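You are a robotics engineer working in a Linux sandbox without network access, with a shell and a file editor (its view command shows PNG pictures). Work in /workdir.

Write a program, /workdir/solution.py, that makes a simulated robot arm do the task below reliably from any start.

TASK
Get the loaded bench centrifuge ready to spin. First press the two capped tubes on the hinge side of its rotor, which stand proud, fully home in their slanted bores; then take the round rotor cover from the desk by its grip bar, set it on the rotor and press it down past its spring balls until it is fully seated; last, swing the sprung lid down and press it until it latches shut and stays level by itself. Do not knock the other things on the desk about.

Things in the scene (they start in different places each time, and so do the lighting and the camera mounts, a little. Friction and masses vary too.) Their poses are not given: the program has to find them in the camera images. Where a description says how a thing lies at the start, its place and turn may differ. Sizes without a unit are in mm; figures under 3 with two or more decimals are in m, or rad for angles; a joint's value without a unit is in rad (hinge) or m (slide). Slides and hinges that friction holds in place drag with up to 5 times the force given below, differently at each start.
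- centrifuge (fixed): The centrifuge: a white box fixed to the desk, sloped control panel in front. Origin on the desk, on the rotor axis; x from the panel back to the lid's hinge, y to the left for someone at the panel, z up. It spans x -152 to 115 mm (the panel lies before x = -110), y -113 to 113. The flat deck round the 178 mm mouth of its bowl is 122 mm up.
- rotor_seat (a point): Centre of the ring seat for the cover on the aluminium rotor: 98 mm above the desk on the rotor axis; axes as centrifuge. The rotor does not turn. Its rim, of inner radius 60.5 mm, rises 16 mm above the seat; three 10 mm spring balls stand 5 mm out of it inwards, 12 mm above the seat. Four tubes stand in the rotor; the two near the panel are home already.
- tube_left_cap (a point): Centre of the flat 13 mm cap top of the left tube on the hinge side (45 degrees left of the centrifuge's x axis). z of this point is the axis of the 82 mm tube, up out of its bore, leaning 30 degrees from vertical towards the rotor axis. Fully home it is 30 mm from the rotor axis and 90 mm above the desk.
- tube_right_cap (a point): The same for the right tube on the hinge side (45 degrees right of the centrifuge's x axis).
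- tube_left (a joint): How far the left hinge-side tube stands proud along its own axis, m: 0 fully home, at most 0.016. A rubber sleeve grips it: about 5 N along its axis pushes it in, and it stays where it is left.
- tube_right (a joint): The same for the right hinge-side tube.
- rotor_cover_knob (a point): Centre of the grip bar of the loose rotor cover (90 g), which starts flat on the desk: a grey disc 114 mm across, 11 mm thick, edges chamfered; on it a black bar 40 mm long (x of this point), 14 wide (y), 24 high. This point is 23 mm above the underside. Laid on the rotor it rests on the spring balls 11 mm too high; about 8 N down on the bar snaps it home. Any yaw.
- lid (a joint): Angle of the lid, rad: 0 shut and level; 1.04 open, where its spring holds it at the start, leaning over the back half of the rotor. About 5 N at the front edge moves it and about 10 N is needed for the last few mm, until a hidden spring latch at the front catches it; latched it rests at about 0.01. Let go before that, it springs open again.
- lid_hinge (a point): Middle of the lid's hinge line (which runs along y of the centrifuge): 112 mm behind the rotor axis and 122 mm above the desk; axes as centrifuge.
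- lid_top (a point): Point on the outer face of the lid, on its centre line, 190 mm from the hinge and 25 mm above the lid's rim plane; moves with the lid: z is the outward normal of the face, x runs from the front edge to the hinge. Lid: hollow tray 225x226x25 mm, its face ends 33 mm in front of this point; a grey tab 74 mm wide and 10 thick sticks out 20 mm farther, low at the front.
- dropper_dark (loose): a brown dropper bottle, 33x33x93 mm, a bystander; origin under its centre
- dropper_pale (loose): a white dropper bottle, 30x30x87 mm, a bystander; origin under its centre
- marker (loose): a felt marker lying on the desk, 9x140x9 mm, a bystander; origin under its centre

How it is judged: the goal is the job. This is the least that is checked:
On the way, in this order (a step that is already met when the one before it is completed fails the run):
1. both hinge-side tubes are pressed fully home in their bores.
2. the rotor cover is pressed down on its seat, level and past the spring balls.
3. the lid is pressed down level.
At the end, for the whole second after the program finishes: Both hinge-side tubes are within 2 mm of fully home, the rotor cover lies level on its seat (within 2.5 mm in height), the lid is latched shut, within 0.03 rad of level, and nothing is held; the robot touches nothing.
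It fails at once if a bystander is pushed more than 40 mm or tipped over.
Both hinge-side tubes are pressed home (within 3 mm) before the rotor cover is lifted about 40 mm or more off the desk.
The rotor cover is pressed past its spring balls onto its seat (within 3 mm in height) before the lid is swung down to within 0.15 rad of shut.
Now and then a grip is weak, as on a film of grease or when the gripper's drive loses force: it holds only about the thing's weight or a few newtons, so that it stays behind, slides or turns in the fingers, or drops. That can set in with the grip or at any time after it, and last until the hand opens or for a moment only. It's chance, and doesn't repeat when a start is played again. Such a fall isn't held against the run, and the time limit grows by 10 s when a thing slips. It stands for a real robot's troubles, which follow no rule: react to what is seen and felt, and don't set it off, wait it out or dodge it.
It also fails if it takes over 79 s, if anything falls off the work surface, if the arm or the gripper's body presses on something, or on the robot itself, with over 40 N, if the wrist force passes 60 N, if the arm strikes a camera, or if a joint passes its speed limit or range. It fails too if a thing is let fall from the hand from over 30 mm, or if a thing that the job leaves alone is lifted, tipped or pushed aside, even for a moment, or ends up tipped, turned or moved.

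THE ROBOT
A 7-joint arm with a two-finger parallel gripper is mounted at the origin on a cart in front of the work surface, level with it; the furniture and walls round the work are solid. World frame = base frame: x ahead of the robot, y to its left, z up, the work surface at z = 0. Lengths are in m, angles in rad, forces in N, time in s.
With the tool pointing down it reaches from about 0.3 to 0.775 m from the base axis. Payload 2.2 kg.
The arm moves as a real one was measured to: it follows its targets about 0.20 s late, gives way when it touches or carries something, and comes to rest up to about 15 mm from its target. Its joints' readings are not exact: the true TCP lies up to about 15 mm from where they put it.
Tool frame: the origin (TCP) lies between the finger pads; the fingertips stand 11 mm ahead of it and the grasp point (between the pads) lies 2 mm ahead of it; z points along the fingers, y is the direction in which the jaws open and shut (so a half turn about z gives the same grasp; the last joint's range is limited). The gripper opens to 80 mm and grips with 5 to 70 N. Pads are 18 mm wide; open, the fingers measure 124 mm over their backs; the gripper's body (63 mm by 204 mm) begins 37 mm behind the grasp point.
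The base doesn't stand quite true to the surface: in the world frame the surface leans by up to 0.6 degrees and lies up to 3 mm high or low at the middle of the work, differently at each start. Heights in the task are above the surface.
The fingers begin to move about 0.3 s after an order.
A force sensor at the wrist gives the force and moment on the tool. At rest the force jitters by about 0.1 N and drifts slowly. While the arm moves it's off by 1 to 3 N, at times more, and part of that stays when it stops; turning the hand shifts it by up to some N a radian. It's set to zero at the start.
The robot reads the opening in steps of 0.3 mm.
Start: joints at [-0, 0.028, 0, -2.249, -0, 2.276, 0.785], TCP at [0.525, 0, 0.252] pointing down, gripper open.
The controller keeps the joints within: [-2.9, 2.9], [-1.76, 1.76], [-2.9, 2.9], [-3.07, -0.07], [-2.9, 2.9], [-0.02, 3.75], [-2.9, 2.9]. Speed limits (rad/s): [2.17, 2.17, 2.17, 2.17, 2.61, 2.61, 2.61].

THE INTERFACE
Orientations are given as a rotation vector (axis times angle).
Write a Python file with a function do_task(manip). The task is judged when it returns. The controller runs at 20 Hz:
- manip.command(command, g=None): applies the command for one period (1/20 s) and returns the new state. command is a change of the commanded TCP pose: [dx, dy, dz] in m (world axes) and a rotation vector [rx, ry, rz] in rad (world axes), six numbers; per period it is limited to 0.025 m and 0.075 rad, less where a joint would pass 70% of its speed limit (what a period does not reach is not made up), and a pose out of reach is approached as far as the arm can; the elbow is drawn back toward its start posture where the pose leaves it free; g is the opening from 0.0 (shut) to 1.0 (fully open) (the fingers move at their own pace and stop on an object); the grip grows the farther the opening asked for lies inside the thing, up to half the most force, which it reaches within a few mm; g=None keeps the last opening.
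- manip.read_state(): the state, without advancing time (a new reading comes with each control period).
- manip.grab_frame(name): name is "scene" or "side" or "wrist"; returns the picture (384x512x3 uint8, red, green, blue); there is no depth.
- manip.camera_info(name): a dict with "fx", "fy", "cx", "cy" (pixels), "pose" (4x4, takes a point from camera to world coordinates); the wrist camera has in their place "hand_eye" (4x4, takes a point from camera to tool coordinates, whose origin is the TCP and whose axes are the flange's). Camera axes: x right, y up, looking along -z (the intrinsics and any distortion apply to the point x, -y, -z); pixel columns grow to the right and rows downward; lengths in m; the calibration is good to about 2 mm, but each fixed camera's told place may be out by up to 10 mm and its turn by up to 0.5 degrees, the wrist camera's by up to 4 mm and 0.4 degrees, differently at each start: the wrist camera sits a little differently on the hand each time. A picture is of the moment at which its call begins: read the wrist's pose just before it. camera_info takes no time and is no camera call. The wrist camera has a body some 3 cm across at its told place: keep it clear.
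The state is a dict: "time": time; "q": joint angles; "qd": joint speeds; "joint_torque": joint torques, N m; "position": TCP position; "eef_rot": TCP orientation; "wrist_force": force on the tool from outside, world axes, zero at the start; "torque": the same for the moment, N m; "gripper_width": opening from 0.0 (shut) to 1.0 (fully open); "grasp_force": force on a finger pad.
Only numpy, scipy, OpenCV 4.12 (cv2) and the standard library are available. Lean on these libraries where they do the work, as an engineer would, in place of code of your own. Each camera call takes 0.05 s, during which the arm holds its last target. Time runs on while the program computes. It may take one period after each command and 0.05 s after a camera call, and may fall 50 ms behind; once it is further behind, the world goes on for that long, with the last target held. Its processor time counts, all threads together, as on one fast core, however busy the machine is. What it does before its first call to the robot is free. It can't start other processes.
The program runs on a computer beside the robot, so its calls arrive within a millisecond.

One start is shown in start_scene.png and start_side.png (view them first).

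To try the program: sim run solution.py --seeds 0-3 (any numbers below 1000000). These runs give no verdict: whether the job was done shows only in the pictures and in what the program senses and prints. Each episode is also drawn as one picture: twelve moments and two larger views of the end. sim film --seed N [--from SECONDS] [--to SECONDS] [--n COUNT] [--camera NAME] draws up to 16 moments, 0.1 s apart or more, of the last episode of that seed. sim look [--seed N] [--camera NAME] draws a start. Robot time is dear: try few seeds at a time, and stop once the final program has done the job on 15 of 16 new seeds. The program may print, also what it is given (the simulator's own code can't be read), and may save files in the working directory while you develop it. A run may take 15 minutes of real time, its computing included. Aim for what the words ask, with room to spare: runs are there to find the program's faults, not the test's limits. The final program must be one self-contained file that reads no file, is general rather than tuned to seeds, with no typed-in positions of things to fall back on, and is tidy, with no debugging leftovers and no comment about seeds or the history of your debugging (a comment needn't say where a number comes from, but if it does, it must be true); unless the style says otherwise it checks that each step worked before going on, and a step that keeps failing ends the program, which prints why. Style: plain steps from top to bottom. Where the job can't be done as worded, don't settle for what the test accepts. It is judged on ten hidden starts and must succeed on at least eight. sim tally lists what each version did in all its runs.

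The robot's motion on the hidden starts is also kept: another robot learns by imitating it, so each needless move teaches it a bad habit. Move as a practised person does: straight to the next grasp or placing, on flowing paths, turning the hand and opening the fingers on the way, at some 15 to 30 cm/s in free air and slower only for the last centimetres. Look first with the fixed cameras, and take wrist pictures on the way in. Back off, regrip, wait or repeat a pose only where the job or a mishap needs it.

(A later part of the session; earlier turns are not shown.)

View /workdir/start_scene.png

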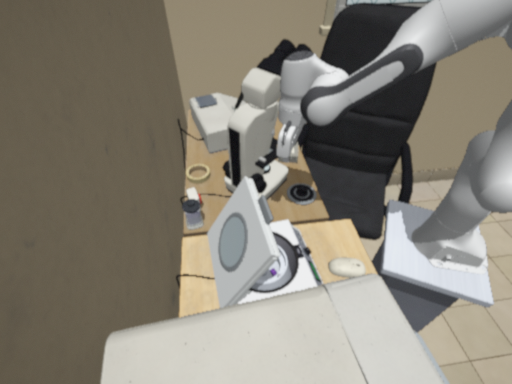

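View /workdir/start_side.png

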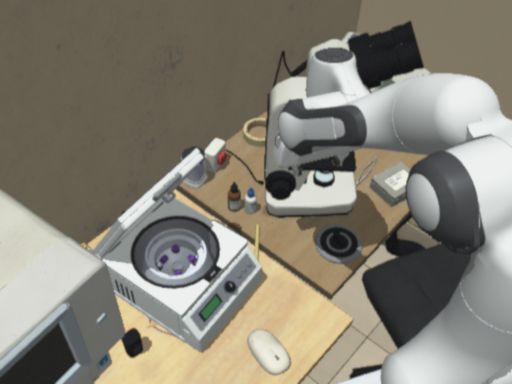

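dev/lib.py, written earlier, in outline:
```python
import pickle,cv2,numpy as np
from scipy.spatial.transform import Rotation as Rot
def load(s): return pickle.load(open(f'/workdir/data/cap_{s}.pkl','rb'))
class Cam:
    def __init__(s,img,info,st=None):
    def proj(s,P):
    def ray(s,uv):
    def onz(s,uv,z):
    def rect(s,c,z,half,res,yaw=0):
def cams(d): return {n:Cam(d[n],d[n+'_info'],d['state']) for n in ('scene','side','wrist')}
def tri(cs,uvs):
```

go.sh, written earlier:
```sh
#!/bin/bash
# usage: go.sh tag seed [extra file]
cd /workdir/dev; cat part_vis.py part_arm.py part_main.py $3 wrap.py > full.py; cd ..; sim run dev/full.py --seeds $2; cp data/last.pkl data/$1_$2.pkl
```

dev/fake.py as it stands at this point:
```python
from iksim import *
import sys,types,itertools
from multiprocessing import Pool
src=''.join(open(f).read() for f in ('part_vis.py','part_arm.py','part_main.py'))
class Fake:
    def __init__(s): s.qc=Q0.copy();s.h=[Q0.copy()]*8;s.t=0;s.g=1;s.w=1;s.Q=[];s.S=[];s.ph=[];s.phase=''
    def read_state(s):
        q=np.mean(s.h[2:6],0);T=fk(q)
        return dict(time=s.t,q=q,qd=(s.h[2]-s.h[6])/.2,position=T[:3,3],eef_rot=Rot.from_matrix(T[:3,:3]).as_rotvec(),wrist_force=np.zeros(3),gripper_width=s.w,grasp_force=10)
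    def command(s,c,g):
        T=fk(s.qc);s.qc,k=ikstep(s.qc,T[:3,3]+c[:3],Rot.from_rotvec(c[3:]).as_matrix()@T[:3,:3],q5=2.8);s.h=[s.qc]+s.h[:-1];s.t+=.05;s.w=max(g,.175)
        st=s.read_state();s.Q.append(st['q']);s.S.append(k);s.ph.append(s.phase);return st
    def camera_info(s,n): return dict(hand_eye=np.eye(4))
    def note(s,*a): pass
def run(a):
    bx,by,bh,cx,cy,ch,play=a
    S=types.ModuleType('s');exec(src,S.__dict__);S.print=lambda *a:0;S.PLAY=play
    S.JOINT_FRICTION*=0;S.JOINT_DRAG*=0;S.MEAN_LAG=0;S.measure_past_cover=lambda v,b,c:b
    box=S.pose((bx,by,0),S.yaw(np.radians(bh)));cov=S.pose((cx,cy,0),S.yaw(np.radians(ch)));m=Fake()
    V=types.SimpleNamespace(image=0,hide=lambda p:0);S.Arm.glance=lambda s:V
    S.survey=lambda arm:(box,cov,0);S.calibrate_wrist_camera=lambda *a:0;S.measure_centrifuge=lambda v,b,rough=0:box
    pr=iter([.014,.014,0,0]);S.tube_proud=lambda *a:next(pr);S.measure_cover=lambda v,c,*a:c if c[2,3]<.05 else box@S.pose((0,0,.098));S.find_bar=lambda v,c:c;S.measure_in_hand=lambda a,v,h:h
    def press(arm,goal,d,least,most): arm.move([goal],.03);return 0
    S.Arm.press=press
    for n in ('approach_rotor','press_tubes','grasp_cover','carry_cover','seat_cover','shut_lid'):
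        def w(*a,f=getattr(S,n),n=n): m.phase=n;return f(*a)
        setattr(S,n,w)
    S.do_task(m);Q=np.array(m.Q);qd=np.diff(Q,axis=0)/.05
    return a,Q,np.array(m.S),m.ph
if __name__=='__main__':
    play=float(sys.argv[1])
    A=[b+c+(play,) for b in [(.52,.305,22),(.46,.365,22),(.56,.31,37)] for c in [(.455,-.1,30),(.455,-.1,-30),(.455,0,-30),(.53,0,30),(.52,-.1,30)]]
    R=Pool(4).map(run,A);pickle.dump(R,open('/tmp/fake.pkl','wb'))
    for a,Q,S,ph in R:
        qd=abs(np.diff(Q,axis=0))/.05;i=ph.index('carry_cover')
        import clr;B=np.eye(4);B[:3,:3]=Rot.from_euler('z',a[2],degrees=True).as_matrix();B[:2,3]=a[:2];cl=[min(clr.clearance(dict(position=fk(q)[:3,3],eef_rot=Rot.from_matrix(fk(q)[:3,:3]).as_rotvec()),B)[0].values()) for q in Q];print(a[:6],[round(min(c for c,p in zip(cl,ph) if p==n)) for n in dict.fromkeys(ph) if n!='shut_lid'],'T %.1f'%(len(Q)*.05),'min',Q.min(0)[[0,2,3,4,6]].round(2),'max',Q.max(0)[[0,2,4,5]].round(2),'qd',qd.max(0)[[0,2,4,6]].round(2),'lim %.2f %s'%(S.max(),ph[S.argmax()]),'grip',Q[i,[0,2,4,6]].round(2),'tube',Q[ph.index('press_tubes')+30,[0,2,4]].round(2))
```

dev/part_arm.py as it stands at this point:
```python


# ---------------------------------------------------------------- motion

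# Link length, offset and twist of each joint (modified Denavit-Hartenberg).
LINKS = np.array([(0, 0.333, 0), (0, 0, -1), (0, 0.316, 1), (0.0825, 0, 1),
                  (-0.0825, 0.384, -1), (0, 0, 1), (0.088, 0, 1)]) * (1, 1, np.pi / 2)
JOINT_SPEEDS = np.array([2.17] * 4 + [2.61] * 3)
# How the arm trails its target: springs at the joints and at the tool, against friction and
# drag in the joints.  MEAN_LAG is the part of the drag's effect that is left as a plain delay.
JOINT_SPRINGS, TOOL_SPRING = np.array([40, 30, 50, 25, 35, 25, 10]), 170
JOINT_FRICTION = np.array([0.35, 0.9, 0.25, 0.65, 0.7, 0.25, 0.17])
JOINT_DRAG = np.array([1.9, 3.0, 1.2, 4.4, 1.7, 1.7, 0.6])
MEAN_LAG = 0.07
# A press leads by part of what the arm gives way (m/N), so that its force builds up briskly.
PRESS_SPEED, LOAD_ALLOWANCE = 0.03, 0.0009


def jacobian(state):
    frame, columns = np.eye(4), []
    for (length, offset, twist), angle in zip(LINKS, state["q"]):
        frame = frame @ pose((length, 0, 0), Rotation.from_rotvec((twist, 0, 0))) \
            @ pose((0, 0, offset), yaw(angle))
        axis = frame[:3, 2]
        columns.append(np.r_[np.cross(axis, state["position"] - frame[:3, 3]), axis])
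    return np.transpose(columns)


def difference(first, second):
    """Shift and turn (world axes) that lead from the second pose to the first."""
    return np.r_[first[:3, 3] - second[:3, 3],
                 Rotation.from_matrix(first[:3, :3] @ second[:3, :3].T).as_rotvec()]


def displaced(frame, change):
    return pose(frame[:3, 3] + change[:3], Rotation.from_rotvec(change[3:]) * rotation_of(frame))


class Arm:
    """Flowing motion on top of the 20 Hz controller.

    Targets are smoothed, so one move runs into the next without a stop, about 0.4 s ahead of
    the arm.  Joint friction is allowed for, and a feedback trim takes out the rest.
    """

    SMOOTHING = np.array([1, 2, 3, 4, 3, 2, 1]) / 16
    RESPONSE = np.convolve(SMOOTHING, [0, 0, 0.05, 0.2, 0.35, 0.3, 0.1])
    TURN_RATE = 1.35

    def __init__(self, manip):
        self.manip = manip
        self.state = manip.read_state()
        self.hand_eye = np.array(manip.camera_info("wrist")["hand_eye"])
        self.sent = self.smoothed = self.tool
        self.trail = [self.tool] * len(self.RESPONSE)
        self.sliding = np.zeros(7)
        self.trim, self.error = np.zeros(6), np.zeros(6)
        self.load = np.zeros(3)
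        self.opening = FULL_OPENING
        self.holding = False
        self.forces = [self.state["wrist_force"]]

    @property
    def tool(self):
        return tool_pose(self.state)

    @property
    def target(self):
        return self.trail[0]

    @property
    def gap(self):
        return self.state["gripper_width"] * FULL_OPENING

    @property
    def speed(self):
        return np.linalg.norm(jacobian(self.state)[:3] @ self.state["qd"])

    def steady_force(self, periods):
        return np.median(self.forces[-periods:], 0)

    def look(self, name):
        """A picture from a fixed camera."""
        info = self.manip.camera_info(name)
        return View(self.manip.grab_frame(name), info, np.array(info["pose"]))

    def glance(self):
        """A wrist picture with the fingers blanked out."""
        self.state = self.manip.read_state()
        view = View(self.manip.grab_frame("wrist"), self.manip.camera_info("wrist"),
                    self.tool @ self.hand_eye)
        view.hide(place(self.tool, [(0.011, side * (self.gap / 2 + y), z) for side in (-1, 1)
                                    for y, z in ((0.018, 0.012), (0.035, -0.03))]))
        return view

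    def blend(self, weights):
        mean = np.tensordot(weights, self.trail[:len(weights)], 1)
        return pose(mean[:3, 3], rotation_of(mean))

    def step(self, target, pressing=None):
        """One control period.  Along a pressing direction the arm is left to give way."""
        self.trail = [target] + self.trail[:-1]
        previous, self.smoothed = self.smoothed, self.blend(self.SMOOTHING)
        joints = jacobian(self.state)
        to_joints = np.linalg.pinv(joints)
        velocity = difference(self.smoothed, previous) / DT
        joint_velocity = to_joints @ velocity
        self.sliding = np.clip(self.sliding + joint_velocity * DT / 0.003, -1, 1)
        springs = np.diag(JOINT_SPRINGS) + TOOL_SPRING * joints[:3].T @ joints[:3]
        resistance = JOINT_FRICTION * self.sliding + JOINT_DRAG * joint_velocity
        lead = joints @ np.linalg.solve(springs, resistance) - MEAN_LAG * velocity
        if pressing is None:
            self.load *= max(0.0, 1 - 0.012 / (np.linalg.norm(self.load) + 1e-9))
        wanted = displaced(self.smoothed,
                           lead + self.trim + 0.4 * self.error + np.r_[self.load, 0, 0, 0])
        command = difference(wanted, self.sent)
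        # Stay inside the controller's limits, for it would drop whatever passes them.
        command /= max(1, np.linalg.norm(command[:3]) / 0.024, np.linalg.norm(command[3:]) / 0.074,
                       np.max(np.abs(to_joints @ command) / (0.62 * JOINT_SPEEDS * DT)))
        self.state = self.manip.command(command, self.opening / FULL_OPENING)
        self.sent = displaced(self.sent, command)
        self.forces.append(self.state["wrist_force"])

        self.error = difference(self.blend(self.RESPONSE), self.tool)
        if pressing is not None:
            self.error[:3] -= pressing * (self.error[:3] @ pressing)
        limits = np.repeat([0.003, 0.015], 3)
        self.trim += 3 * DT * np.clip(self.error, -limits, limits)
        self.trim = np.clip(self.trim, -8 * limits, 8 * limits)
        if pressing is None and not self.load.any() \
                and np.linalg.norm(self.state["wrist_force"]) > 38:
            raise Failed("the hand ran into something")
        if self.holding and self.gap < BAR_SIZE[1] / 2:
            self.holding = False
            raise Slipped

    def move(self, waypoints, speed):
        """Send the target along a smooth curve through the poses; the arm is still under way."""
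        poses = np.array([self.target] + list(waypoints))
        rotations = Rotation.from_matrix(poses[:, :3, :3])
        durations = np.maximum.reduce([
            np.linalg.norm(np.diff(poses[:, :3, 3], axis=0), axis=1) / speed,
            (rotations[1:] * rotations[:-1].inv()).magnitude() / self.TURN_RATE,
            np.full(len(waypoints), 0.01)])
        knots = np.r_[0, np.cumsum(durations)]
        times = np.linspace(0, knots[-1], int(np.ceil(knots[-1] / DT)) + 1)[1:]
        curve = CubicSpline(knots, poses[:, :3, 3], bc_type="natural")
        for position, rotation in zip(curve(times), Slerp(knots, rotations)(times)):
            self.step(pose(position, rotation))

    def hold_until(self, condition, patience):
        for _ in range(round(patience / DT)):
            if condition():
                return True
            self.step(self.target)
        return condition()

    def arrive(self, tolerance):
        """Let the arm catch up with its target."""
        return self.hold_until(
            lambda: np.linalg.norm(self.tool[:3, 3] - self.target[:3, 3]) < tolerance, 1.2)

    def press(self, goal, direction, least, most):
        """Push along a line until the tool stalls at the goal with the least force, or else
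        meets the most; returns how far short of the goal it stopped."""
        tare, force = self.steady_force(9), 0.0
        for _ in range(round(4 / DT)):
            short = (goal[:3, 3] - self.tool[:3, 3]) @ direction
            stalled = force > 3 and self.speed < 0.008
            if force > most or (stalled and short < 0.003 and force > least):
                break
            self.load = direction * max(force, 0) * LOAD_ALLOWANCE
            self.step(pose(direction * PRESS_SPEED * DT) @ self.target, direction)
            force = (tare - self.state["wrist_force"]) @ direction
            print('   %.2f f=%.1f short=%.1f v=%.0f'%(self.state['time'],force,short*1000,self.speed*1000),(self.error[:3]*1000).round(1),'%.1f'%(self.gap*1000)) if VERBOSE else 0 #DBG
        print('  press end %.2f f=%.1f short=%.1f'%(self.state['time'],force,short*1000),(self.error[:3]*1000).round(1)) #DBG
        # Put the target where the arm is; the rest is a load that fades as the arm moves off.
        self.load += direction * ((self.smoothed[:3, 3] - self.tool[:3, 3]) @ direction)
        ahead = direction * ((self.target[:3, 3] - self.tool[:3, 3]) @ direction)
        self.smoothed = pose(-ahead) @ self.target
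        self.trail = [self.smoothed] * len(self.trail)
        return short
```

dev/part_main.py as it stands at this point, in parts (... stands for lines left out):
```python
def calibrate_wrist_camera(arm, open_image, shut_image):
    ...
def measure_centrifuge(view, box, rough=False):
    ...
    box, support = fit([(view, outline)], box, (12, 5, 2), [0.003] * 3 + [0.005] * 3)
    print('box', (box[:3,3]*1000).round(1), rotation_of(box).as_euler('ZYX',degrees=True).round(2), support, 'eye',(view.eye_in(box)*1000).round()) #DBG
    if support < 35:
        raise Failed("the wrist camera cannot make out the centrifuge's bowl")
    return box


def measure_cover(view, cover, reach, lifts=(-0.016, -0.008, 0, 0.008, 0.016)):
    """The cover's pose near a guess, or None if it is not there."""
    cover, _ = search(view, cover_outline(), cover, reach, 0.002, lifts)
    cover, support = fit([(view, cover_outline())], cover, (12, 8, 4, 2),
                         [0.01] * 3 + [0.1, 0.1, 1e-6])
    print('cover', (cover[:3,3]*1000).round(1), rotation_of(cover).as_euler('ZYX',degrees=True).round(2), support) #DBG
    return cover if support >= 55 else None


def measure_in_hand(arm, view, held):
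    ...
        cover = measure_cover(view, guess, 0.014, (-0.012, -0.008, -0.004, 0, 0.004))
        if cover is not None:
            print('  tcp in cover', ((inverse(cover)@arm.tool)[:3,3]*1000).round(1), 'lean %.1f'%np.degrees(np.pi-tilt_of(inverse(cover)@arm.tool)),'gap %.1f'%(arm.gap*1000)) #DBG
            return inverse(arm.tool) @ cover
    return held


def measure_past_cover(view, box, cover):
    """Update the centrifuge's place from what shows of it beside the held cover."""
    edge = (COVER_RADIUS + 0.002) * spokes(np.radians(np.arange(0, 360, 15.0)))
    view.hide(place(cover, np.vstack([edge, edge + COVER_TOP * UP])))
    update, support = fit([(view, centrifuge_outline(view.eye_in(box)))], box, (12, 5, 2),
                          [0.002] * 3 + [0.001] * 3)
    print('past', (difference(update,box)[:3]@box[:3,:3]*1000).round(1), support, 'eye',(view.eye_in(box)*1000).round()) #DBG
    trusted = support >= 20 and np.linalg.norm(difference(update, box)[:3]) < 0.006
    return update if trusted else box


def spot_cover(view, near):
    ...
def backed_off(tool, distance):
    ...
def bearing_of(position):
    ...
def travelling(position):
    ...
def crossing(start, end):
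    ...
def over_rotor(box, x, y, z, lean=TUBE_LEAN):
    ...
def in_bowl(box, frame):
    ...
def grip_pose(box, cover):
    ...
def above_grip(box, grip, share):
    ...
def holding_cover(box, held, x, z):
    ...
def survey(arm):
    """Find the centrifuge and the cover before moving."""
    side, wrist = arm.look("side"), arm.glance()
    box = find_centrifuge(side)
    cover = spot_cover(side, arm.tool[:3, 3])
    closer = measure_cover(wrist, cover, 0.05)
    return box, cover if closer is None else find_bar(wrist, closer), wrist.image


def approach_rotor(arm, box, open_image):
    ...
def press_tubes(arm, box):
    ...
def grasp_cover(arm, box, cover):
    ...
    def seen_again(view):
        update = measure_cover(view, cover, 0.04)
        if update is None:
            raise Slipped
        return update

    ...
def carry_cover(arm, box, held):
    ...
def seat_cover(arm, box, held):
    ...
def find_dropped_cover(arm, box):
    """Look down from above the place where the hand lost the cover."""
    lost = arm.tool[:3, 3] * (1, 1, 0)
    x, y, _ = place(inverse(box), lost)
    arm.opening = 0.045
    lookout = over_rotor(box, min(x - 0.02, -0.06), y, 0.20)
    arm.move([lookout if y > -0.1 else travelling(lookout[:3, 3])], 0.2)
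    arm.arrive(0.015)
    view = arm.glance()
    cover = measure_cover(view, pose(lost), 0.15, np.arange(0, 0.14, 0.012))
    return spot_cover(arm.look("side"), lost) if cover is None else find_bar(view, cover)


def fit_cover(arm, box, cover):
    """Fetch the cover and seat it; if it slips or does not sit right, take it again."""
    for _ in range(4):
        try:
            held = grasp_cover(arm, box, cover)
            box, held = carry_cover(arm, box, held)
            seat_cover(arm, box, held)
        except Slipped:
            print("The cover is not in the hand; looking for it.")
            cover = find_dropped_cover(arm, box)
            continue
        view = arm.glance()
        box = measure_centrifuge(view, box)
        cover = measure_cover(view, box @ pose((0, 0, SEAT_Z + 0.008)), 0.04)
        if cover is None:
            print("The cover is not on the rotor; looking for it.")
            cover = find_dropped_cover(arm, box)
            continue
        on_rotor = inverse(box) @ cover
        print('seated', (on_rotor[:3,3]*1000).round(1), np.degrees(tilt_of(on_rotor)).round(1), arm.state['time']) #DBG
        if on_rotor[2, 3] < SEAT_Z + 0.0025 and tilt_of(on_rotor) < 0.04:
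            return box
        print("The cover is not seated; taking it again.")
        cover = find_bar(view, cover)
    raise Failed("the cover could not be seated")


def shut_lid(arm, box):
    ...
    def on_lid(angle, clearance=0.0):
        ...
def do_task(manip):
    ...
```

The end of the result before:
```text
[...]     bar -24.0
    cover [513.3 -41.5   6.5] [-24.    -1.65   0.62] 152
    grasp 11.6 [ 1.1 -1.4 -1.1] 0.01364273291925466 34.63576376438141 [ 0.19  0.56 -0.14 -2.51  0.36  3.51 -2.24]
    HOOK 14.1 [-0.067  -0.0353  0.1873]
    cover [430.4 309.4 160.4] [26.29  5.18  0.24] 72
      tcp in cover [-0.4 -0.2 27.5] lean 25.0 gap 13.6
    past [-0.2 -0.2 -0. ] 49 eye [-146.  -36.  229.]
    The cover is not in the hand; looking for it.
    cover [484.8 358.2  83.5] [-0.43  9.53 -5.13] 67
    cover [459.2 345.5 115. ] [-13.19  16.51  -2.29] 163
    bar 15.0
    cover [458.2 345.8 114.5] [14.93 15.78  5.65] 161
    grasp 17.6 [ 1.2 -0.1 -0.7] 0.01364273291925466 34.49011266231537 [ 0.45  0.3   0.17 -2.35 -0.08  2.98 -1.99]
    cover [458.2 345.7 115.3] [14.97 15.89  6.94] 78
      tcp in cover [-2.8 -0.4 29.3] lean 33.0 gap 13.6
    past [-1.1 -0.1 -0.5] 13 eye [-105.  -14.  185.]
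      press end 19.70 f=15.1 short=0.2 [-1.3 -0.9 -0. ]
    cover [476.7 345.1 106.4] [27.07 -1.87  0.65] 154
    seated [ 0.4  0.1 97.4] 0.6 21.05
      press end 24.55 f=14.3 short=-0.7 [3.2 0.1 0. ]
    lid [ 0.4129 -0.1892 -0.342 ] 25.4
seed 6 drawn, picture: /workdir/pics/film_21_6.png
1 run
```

```bash
cd /workdir/dev; python3 - <<'E'
from lib import *
D=pickle.load(open('../data/sA_2.pkl','rb'));p=D['pics'][0]['state']['position'].copy()
for c,g,s in D['log']:
    p=p+c[:3]
    if 14.6<s['time']<17.0: print('%.2f'%s['time'],(s['position']*1000).round(1),((p-s['position'])*1000).round(1),g,round(s['gripper_width']*80,1),round(s['grasp_force'],1),s['wrist_force'].round(1),s['q'].round(2))
E
cd ..; sim film --seed 2 --from 15.6 --to 17.1 --n 16 --camera wrist
```

```text
14.61 [454.7 -68.2  86.9] [  3.5  -8.8 -13.4] 0.5625 45.0 0.0 [-0.8  1.4 -0.4] [-0.17  0.25  0.04 -2.7   0.11  3.24 -2.48]
14.66 [453.8 -71.5  79.3] [ 5.7 -1.2 -8.2] 0.5625 45.0 0.0 [-1.3  1.5 -0.4] [-0.2   0.28  0.06 -2.7   0.11  3.28 -2.49]
14.71 [452.9 -74.7  72.9] [ 8.3  4.7 -6.4] 0.5625 45.0 0.0 [-1.1  0.3 -0.7] [-0.23  0.3   0.08 -2.7   0.11  3.32 -2.51]
14.76 [452.4 -76.5  67.5] [10.3  9.  -5.1] 0.5625 45.0 0.0 [-1.9 -0.2 -0.6] [-0.25  0.33  0.1  -2.7   0.1   3.36 -2.52]
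14.81 [452.6 -76.2  63.2] [11.6 10.5 -4.3] 0.5625 45.0 0.0 [-1.7 -0.  -0.6] [-0.27  0.35  0.12 -2.69  0.09  3.39 -2.53]
14.86 [453.6 -74.6  59.5] [12.2  9.6 -4.2] 0.5625 45.0 0.0 [-1.6  0.6 -0.5] [-0.29  0.37  0.13 -2.69  0.07  3.42 -2.53]
14.91 [454.8 -72.2  56.2] [12.7  7.1 -4.7] 0.5625 45.0 0.0 [-2.   0.7 -0.1] [-0.31  0.39  0.15 -2.69  0.05  3.45 -2.53]
14.96 [456.2 -69.8  53. ] [13.2  4.2 -5.4] 0.5625 45.0 0.0 [-2.2  0.5 -0. ] [-0.33  0.41  0.16 -2.69  0.03  3.48 -2.53]
15.01 [457.6 -68.   49.8] [13.6  1.3 -5.6] 0.5625 45.0 0.0 [-1.9  0.8  0.1] [-0.34  0.43  0.17 -2.69  0.01  3.51 -2.53]
15.06 [459.2 -66.8  46.5] [13.6 -0.9 -5. ] 0.5625 45.0 0.0 [-1.8  0.8  0.1] [-0.35  0.45  0.18 -2.68 -0.    3.53 -2.53]
15.11 [460.8 -66.6  43.2] [11.9 -1.9 -3.3] 0.5625 45.0 0.0 [-2.3  1.3 -0. ] [-0.36  0.47  0.18 -2.67 -0.02  3.56 -2.53]
15.16 [462.5 -67.   39.8] [ 9.4 -2.  -0.8] 0.5625 45.0 0.0 [-1.6  1.2 -0.2] [-0.37  0.49  0.18 -2.67 -0.03  3.58 -2.54]
15.21 [463.9 -68.   36.4] [ 7.  -1.2  2.2] 0.5625 45.0 0.0 [-0.8  1.4 -0.8] [-0.38  0.5   0.18 -2.66 -0.04  3.59 -2.54]
15.26 [464.8 -69.1  33.1] [5.1 0.1 5.5] 0.0 45.0 0.0 [-1.8  0.9 -0.7] [-0.38  0.52  0.18 -2.65 -0.04  3.61 -2.54]
15.31 [465.3 -70.2  30.3] [3.9 1.5 8.8] 0.0 45.0 0.0 [-1.3  0.5 -0.3] [-0.39  0.53  0.18 -2.65 -0.05  3.62 -2.55]
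15.36 [465.4 -70.8  28.1] [ 3.1  2.7 11.7] 0.0 45.0 0.0 [-1.5  0.8 -0.3] [-0.39  0.54  0.18 -2.64 -0.05  3.62 -2.55]
15.41 [465.3 -71.   26.6] [ 2.8  3.3 14.1] 0.0 45.0 1.4 [-1.7  0.7  2. ] [-0.39  0.55  0.18 -2.64 -0.05  3.63 -2.55]
15.46 [465.5 -71.   26.5] [ 2.1  3.6 15.1] 0.0 45.0 1.3 [-2.4  0.6  2.2] [-0.39  0.55  0.18 -2.64 -0.05  3.64 -2.55]
15.51 [465.9 -70.9  26.8] [ 1.1  3.6 15.3] 0.0 45.0 0.5 [-2.3  0.7  0.9] [-0.39  0.55  0.19 -2.64 -0.05  3.64 -2.56]
15.56 [466.1 -70.6  27.1] [ 0.3  3.5 15.4] 0.0 42.8 0.1 [-1.7  0.6  0.1] [-0.39  0.55  0.19 -2.64 -0.05  3.64 -2.56]
15.61 [466.2 -70.3  27.1] [-0.3  3.3 15.7] 0.0 38.8 0.1 [-1.6  0.7  0.2] [-0.39  0.55  0.19 -2.64 -0.05  3.64 -2.56]
15.66 [466.3 -70.   27.1] [-0.8  2.9 16. ] 0.0 34.1 0.0 [-1.4  0.7 -0. ] [-0.39  0.55  0.19 -2.64 -0.05  3.64 -2.56]
15.71 [466.3 -69.8  27.2] [-1.4  2.7 16.4] 0.0 29.5 0.0 [-1.3  0.6 -0.1] [-0.39  0.55  0.19 -2.64 -0.05  3.64 -2.56]
15.76 [466.4 -69.7  27.2] [-1.9  2.5 16.8] 0.0 24.5 0.0 [-1.5  0.8 -0.1] [-0.39  0.55  0.19 -2.64 -0.05  3.64 -2.56]
15.81 [466.3 -69.7  27.2] [-2.3  2.5 17.2] 0.0 19.5 0.0 [-1.4  0.6 -0.4] [-0.39  0.55  0.19 -2.64 -0.05  3.64 -2.56]
15.86 [466.4 -69.7  27.2] [-2.8  2.5 17.6] 0.0 14.6 0.1 [-1.6  1.  -0. ] [-0.39  0.55  0.19 -2.64 -0.05  3.64 -2.56]
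15.91 [466.3 -69.7  27.2] [-3.2  2.5 18.1] 0.0 13.6 34.6 [-1.6  0.8  0.1] [-0.39  0.55  0.19 -2.64 -0.05  3.64 -2.56]
15.96 [466.3 -69.7  27.2] [-5.   2.2 22.1] 0.0 13.6 34.6 [-1.6  0.8 -0. ] [-0.39  0.55  0.19 -2.64 -0.05  3.64 -2.56]
16.01 [466.4 -69.7  27.2] [-9.1  1.7 29.4] 0.0 13.6 34.6 [-1.5  0.7  0. ] [-0.39  0.55  0.19 -2.64 -0.05  3.64 -2.56]
16.06 [466.3 -69.7  27.3] [-15.2   4.   32.8] 0.0 13.6 35.1 [-0.9  1.3 -0.7] [-0.39  0.55  0.19 -2.64 -0.05  3.64 -2.56]
16.11 [465.8 -69.6  27.8] [-16.9   4.1  36.7] 0.0 14.0 6.7 [-1.   0.7 -1.3] [-0.39  0.55  0.19 -2.64 -0.05  3.64 -2.56]
16.16 [464.2 -69.8  29. ] [-17.    4.4  41. ] 0.0 14.0 4.3 [-1.2  0.7 -1.3] [-0.39  0.54  0.19 -2.65 -0.05  3.64 -2.56]
16.21 [461.5 -70.1  30.5] [-15.6   5.   45.9] 0.0 14.0 4.1 [-1.1  0.6 -1.4] [-0.39  0.53  0.19 -2.66 -0.04  3.63 -2.55]
16.26 [458.8 -70.6  32.7] [-13.2   5.8  51.3] 0.0 14.0 4.0 [-1.7  0.8 -1.6] [-0.39  0.52  0.19 -2.67 -0.03  3.61 -2.55]
16.31 [456.5 -71.   35.7] [-10.8   6.8  56.7] 0.0 14.0 4.0 [-1.7  0.8 -0.7] [-0.39  0.49  0.19 -2.68 -0.02  3.59 -2.54]
16.36 [455.  -71.1  39.9] [-9.7  7.6 62.3] 0.0 14.0 4.0 [-1.5  0.5 -1.1] [-0.38  0.47  0.19 -2.68 -0.01  3.55 -2.54]
16.41 [454.5 -71.2  45.3] [-9.6  8.3 67.6] 0.0 14.0 4.0 [-1.4  0.6 -1.3] [-0.37  0.44  0.19 -2.68  0.02  3.5  -2.54]
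16.46 [454.5 -71.7  52. ] [-10.3   9.2  72.2] 0.0 10.5 0.0 [-1.9  0.7 -1.4] [-0.35  0.4   0.17 -2.69  0.04  3.45 -2.53]
16.51 [454.6 -72.7  59.8] [-11.2  10.9  75.5] 0.0 3.7 0.0 [-1.3  0.1 -0.7] [-0.31  0.36  0.15 -2.69  0.07  3.39 -2.53]
16.56 [454.7 -73.7  69. ] [-12.2  12.5  77. ] 0.5625 1.2 0.0 [-1.2 -0.6 -0.8] [-0.26  0.32  0.11 -2.69  0.09  3.33 -2.52]
16.61 [454.9 -73.7  79.1] [-13.6  13.7  77. ] 0.5625 0.6 0.0 [-1.1  0.3 -0.8] [-0.19  0.28  0.05 -2.69  0.1   3.26 -2.5 ]
16.66 [454.9 -72.5  89.8] [-15.5  13.5  75.2] 0.5625 0.3 0.0 [-0.9 -0.  -1. ] [-0.13  0.23 -0.01 -2.69  0.1   3.2  -2.48]
16.71 [454.8 -69.5 101.1] [-17.4  11.5  72.4] 0.5625 0.3 0.0 [-1.8  0.1 -0.7] [-0.07  0.19 -0.06 -2.69  0.1   3.14 -2.46]
16.76 [454.5 -65.6 112.6] [-19.5   6.9  68.7] 0.5625 0.3 0.0 [-1.9  0.4  0.4] [-0.04  0.15 -0.09 -2.69  0.1   3.08 -2.44]
16.81 [453.9 -62.  124. ] [-22.   -0.6  64.7] 0.5625 0.3 0.0 [-1.   0.9  0.3] [-0.01  0.11 -0.1  -2.69  0.09  3.03 -2.43]
16.86 [452.9 -59.8 134.9] [-24.1  -7.7  61.2] 0.5625 2.5 0.0 [-1.   1.4  0.6] [-0.01  0.07 -0.11 -2.69  0.09  2.98 -2.42]
16.91 [451.2 -59.6 145. ] [-25.1 -13.   57.9] 0.5625 6.5 0.0 [-0.7  0.8  1.8] [-0.01  0.03 -0.12 -2.69  0.08  2.93 -2.41]
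16.96 [449.1 -61.3 154.4] [-25.2 -17.   54.4] 0.5625 11.2 0.0 [-0.6  2.   0.3] [-0.01 -0.   -0.12 -2.69  0.06  2.89 -2.4 ]
picture: /workdir/pics/part_2_2.png
```

```bash
cd /workdir/dev; python3 - <<'E'
s=open('part_arm.py').read()
a=s.index('def jacobian');b=s.index('def difference')
s=s[:a]+'''def jacobian(angles):
    frame, frames = np.eye(4), []
    for (length, offset, twist), angle in zip(LINKS, angles):
        frame = frame @ pose((length, 0, 0), Rotation.from_rotvec((twist, 0, 0))) \\
            @ pose((0, 0, offset), yaw(angle))
        frames.append(frame)
    axes, origins = np.array(frames)[:, :3, 2], np.array(frames)[:, :3, 3]
    return np.hstack([np.cross(axes, place(frame, TOOL_LENGTH * UP) - origins), axes]).T


'''+s[b:]
s=s.replace("jacobian(self.state)",'jacobian(self.state["q"])').replace("JOINT_SPEEDS = ","TOOL_LENGTH = 0.2084\nJOINT_SPEEDS = ")
s=s.replace('''        self.sliding = np.clip(self.sliding + joint_velocity * DT / 0.003, -1, 1)
''','''        urge = joint_velocity + 2 * to_joints @ self.error
        self.sliding = np.clip(self.sliding + urge * DT / 0.003, -1, 1)
''')
a=s.index('        times = np.linspace');b=s.index('    def hold_until')
s=s[:a]+'''        curve = CubicSpline(knots, poses[:, :3, 3], bc_type="natural")
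        turning = Slerp(knots, rotations)

        def along(time):
            return pose(curve(min(time, knots[-1])), turning(min(time, knots[-1])))

        # Follow the joints along with the target, and ease off where one would have to hurry.
        angles, time = np.array(self.state["q"]), 0.0
        for older, newer in zip(self.trail[:0:-1][-7:], self.trail[-2::-1][-7:]):
            angles += np.linalg.pinv(jacobian(angles)) @ difference(newer, older)
        while time < knots[-1] - 0.2 * DT:
            steps = np.linalg.pinv(jacobian(angles)) @ difference(along(time + DT), self.target)
            pace = 1 / np.clip(np.max(np.abs(steps) / (self.EASY_SPEEDS * DT)), 1, 5)
            angles, time = angles + pace * steps, time + pace * DT
            self.step(along(time if time < knots[-1] - 0.2 * DT else knots[-1]))

'''+s[b:]
s=s.replace("    TURN_RATE = 1.35\n","    TURN_RATE = 1.35\n    EASY_SPEEDS = JOINT_SPEEDS * np.r_[[0.42] * 6, 0.55]\n")
s=s.replace("np.full(len(waypoints), 0.01)","np.full(len(waypoints), 0.02)")
s=s.replace('''        for older, newer in zip(self.trail[:0:-1][-7:], self.trail[-2::-1][-7:]):
            angles += np.linalg.pinv(jacobian(angles)) @ difference(newer, older)
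''','''        for age in range(7, 0, -1):
            angles += np.linalg.pinv(jacobian(angles)) \\
                @ difference(self.trail[age - 1], self.trail[age])
''')
open('part_arm.py','w').write(s)

s=open('part_main.py').read()
a=s.index('def measure_cover');b=s.index('def measure_past_cover')
s=s[:a]+'''def measure_cover(view, guesses, reach, lift, enough=100):
    """The cover's pose near one of the guesses, or None if it is not there."""
    outline, best, best_support = cover_outline(), None, enough - 1
    for guess in guesses:
        cover, _ = search(view, outline, guess, reach, 0.002, np.linspace(-lift, lift, 5))
        cover, support = fit([(view, outline)], cover, (12, 8, 4, 2), [0.01] * 3 + [0.1, 0.1, 1e-6])
        print('cover', (cover[:3,3]*1000).round(1), rotation_of(cover).as_euler('ZYX',degrees=True).round(2), support) #DBG
        if support > best_support:
            best, best_support = cover, support
        if support > 1.25 * enough:
            break
    return best


def maybe_tilted(cover):
    """Guesses for a cover that may be lying askew."""
    return [cover] + [cover @ pose(rotation=Rotation.from_rotvec(0.25 * axis))
                      for axis in spokes(np.arange(6) * np.pi / 3)]


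def measure_in_hand(arm, view, held):
    """The held cover's pose in the tool frame; it may have slid or swung between the pads."""
    guesses = [arm.tool @ pose(rotation=Rotation.from_euler("y", swing)) @ held
               for swing in (0, 0.2, -0.2, 0.4, -0.4)]
    cover = measure_cover(view, guesses, 0.016, 0.009, enough=50)
    print('  tcp in cover', ((inverse(cover)@arm.tool)[:3,3]*1000).round(1), 'lean %.1f'%np.degrees(np.pi-tilt_of(inverse(cover)@arm.tool)),'gap %.1f'%(arm.gap*1000)) if cover is not None else 0 #DBG
    return held if cover is None else inverse(arm.tool) @ cover


'''+s[b:]
s=s.replace("measure_cover(wrist, cover, 0.05)","measure_cover(wrist, [cover], 0.05, 0.016)").replace("measure_cover(view, cover, 0.04)","measure_cover(view, maybe_tilted(cover), 0.04, 0.016, enough=80)")
s=s.replace("measure_cover(view, box @ pose((0, 0, SEAT_Z + 0.008)), 0.04)","measure_cover(view, maybe_tilted(box @ pose((0, 0, SEAT_Z + 0.008))), 0.04, 0.016)")
s=s.replace('''    cover = measure_cover(view, pose(lost), 0.15, np.arange(0, 0.14, 0.012))
''','''    cover, _ = search(view, cover_outline(), pose(lost), 0.15, 0.002, np.arange(0, 0.14, 0.012))
    cover = measure_cover(view, maybe_tilted(cover), 0.04, 0.024)
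''')
open('part_main.py','w').write(s)
s=open('fake.py').read()
s=s.replace("lambda v,c,*a:c if c[2,3]<.05","lambda v,c,*a,**k:c[0] if c[0][2,3]<.05")
open('fake.py','w').write(s)
E
python3 fake.py 0 | cut -c1-200; ./go.sh e 2 | grep -v '^    box\|^    he';python3 plot.py ../data/e_2.pkl
```

View /workdir/pics/plot.png

```text
(0.52, 0.305, 22, 0.455, -0.1, 30) [24, 8, 38, 21, 14] T 18.5 min [-0.58 -0.27 -2.71 -0.45 -2.73] max [0.6  0.32 0.32 3.59] qd [1.12 1.15 0.88 1.22] lim 1.00 approach_rotor grip [-0.57  0.32  0.07 -2.
(0.52, 0.305, 22, 0.455, -0.1, -30) [24, 8, 38, 17, 11] T 18.2 min [-0.08 -0.24 -2.69 -0.45 -2.51] max [0.59 0.21 0.4  3.57] qd [0.51 0.64 0.8  1.22] lim 1.00 approach_rotor grip [-0.02 -0.05  0.4  -2
(0.52, 0.305, 22, 0.455, 0, -30) [24, 8, 38, 19, 13] T 17.4 min [ 0.   -0.13 -2.74 -0.45 -2.42] max [0.58 0.21 0.3  3.59] qd [0.39 0.54 0.71 1.22] lim 1.00 approach_rotor grip [ 0.26 -0.12  0.3  -2.2 
(0.52, 0.305, 22, 0.53, 0, 30) [24, 8, 38, 21, 16] T 17.6 min [-0.27 -0.14 -2.67 -0.45 -2.67] max [0.61 0.24 0.19 3.46] qd [0.82 0.82 0.7  1.22] lim 1.00 approach_rotor grip [-0.27  0.24  0.03 -2.67] 
(0.52, 0.305, 22, 0.52, -0.1, 30) [24, 8, 38, 23, 17] T 18.4 min [-0.5  -0.23 -2.7  -0.45 -2.76] max [0.61 0.29 0.3  3.46] qd [0.98 0.95 0.83 1.22] lim 1.00 approach_rotor grip [-0.49  0.29  0.12 -2.7
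(0.46, 0.365, 22, 0.455, -0.1, 30) [24, 8, 40, 20, 14] T 19.7 min [-0.66 -0.4  -2.75 -0.68 -2.86] max [0.78 0.43 0.5  3.59] qd [1.03 1.1  1.04 1.19] lim 1.00 approach_rotor grip [-0.66  0.43  0.21 -2.
(0.46, 0.365, 22, 0.455, -0.1, -30) [24, 8, 40, 17, 11] T 19.1 min [-0.14 -0.39 -2.74 -0.68 -2.65] max [0.78 0.21 0.53 3.59] qd [0.82 1.02 1.   1.19] lim 1.00 approach_rotor grip [-0.12  0.08  0.53 -2
(0.46, 0.365, 22, 0.455, 0, -30) [24, 8, 40, 19, 13] T 18.2 min [ 0.   -0.28 -2.73 -0.68 -2.55] max [0.8  0.21 0.43 3.6 ] qd [0.73 0.89 0.94 1.19] lim 1.00 approach_rotor grip [ 0.15  0.01  0.43 -2.34
(0.46, 0.365, 22, 0.53, 0, 30) [24, 8, 40, 21, 16] T 18.6 min [-0.32 -0.28 -2.7  -0.68 -2.81] max [0.8  0.31 0.35 3.46] qd [1.03 0.99 0.95 1.19] lim 1.00 approach_rotor grip [-0.32  0.31  0.17 -2.8 ] 
(0.46, 0.365, 22, 0.52, -0.1, 30) [24, 8, 40, 23, 17] T 19.4 min [-0.54 -0.38 -2.75 -0.68 -2.88] max [0.77 0.36 0.47 3.46] qd [0.98 0.95 1.   1.19] lim 1.00 approach_rotor grip [-0.53  0.35  0.25 -2.8
(0.56, 0.31, 37, 0.455, -0.1, 30) [25, 8, 38, 21, 15] T 18.4 min [-0.43  0.   -2.71 -0.25 -2.59] max [0.32 0.42 0.04 3.59] qd [0.44 0.33 0.41 1.28] lim 1.00 approach_rotor grip [-0.42  0.12 -0.15 -2.5
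(0.56, 0.31, 37, 0.455, -0.1, -30) [25, 8, 38, 17, 11] T 18.6 min [-0.29 -0.24 -2.7  -0.25 -2.58] max [0.32 0.43 0.17 3.56] qd [0.87 0.79 0.63 1.28] lim 1.00 approach_rotor grip [ 0.13 -0.24  0.16 -2.
(0.56, 0.31, 37, 0.455, 0, -30) [25, 8, 38, 19, 13] T 17.9 min [-0.2  -0.31 -2.73 -0.25 -2.57] max [0.41 0.44 0.09 3.58] qd [1.16 1.19 0.81 1.28] lim 1.00 approach_rotor grip [ 0.4  -0.31  0.09 -1.99]
(0.56, 0.31, 37, 0.53, 0, 30) [25, 8, 38, 21, 15] T 17.7 min [-0.19  0.   -2.65 -0.25 -2.57] max [0.32 0.42 0.04 3.46] qd [0.38 0.33 0.42 1.28] lim 1.00 approach_rotor grip [-0.18  0.1  -0.23 -2.42] t
(0.56, 0.31, 37, 0.52, -0.1, 30) [25, 8, 38, 23, 17] T 18.2 min [-0.41  0.   -2.67 -0.25 -2.59] max [0.32 0.42 0.04 3.46] qd [0.43 0.33 0.36 1.28] lim 1.00 approach_rotor grip [-0.41  0.15 -0.14 -2.51
seed 2: ran (24.26 s, 0.11 s of it while the program computed)
  peaks (forces smoothed over 0.04 s; joint_speed as a share of its limit): {'wrist_N': 33.23, 'joint_speed': 0.52}
  printed:
    spot 0.6492547988891602
    cover [459.9 -70.7  -1.1] [ 3.   -0.95 -0.6 ] 171
    proud {-1: 12.4, 1: 11.3} 3.7083
      press end 5.36 f=23.2 short=1.3 [ 0.7 -0.5  0.5]
      press end 7.21 f=26.4 short=0.6 [ 1.1 -0.2  0.1]
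    proud {-1: -0.2, 1: 0.0} 8.2083
    cover [466.  -67.   -0.3] [ 3.01 -1.87  0.29] 169
    bar 0.0
    cover [464.9 -67.2   0.8] [ 0.01 -1.92  0.38] 168
    grasp 12.2083 [1.6 0.9 1.2] 0.014572919254658385 0.7965465015969595 [-0.43  0.54  0.25 -2.66  0.01  3.65 -2.61]
    cover [436.3 319.7 154.8] [23.77  4.5   1.37] 85
      tcp in cover [ 0.3 -0.2 30.4] lean 25.3 gap 13.6
    past [ 0.9  0.4 -0.7] 65 eye [-149.  -32.  230.]
      press end 17.06 f=17.1 short=-0.4 [ 1.4 -1.  -0. ]
    cover [485.9 349.3 104.1] [22.95 -2.23  1.07] 160
    seated [-0.1  0.2 97.6] 0.5 18.4083
      press end 22.01 f=17.2 short=-1.5 [3.  0.3 0.1]
    lid [ 0.0182  0.0981 -0.12  ] 22.8583
seed 2 drawn, picture: /workdir/pics/film_22_2.png
1 run
```

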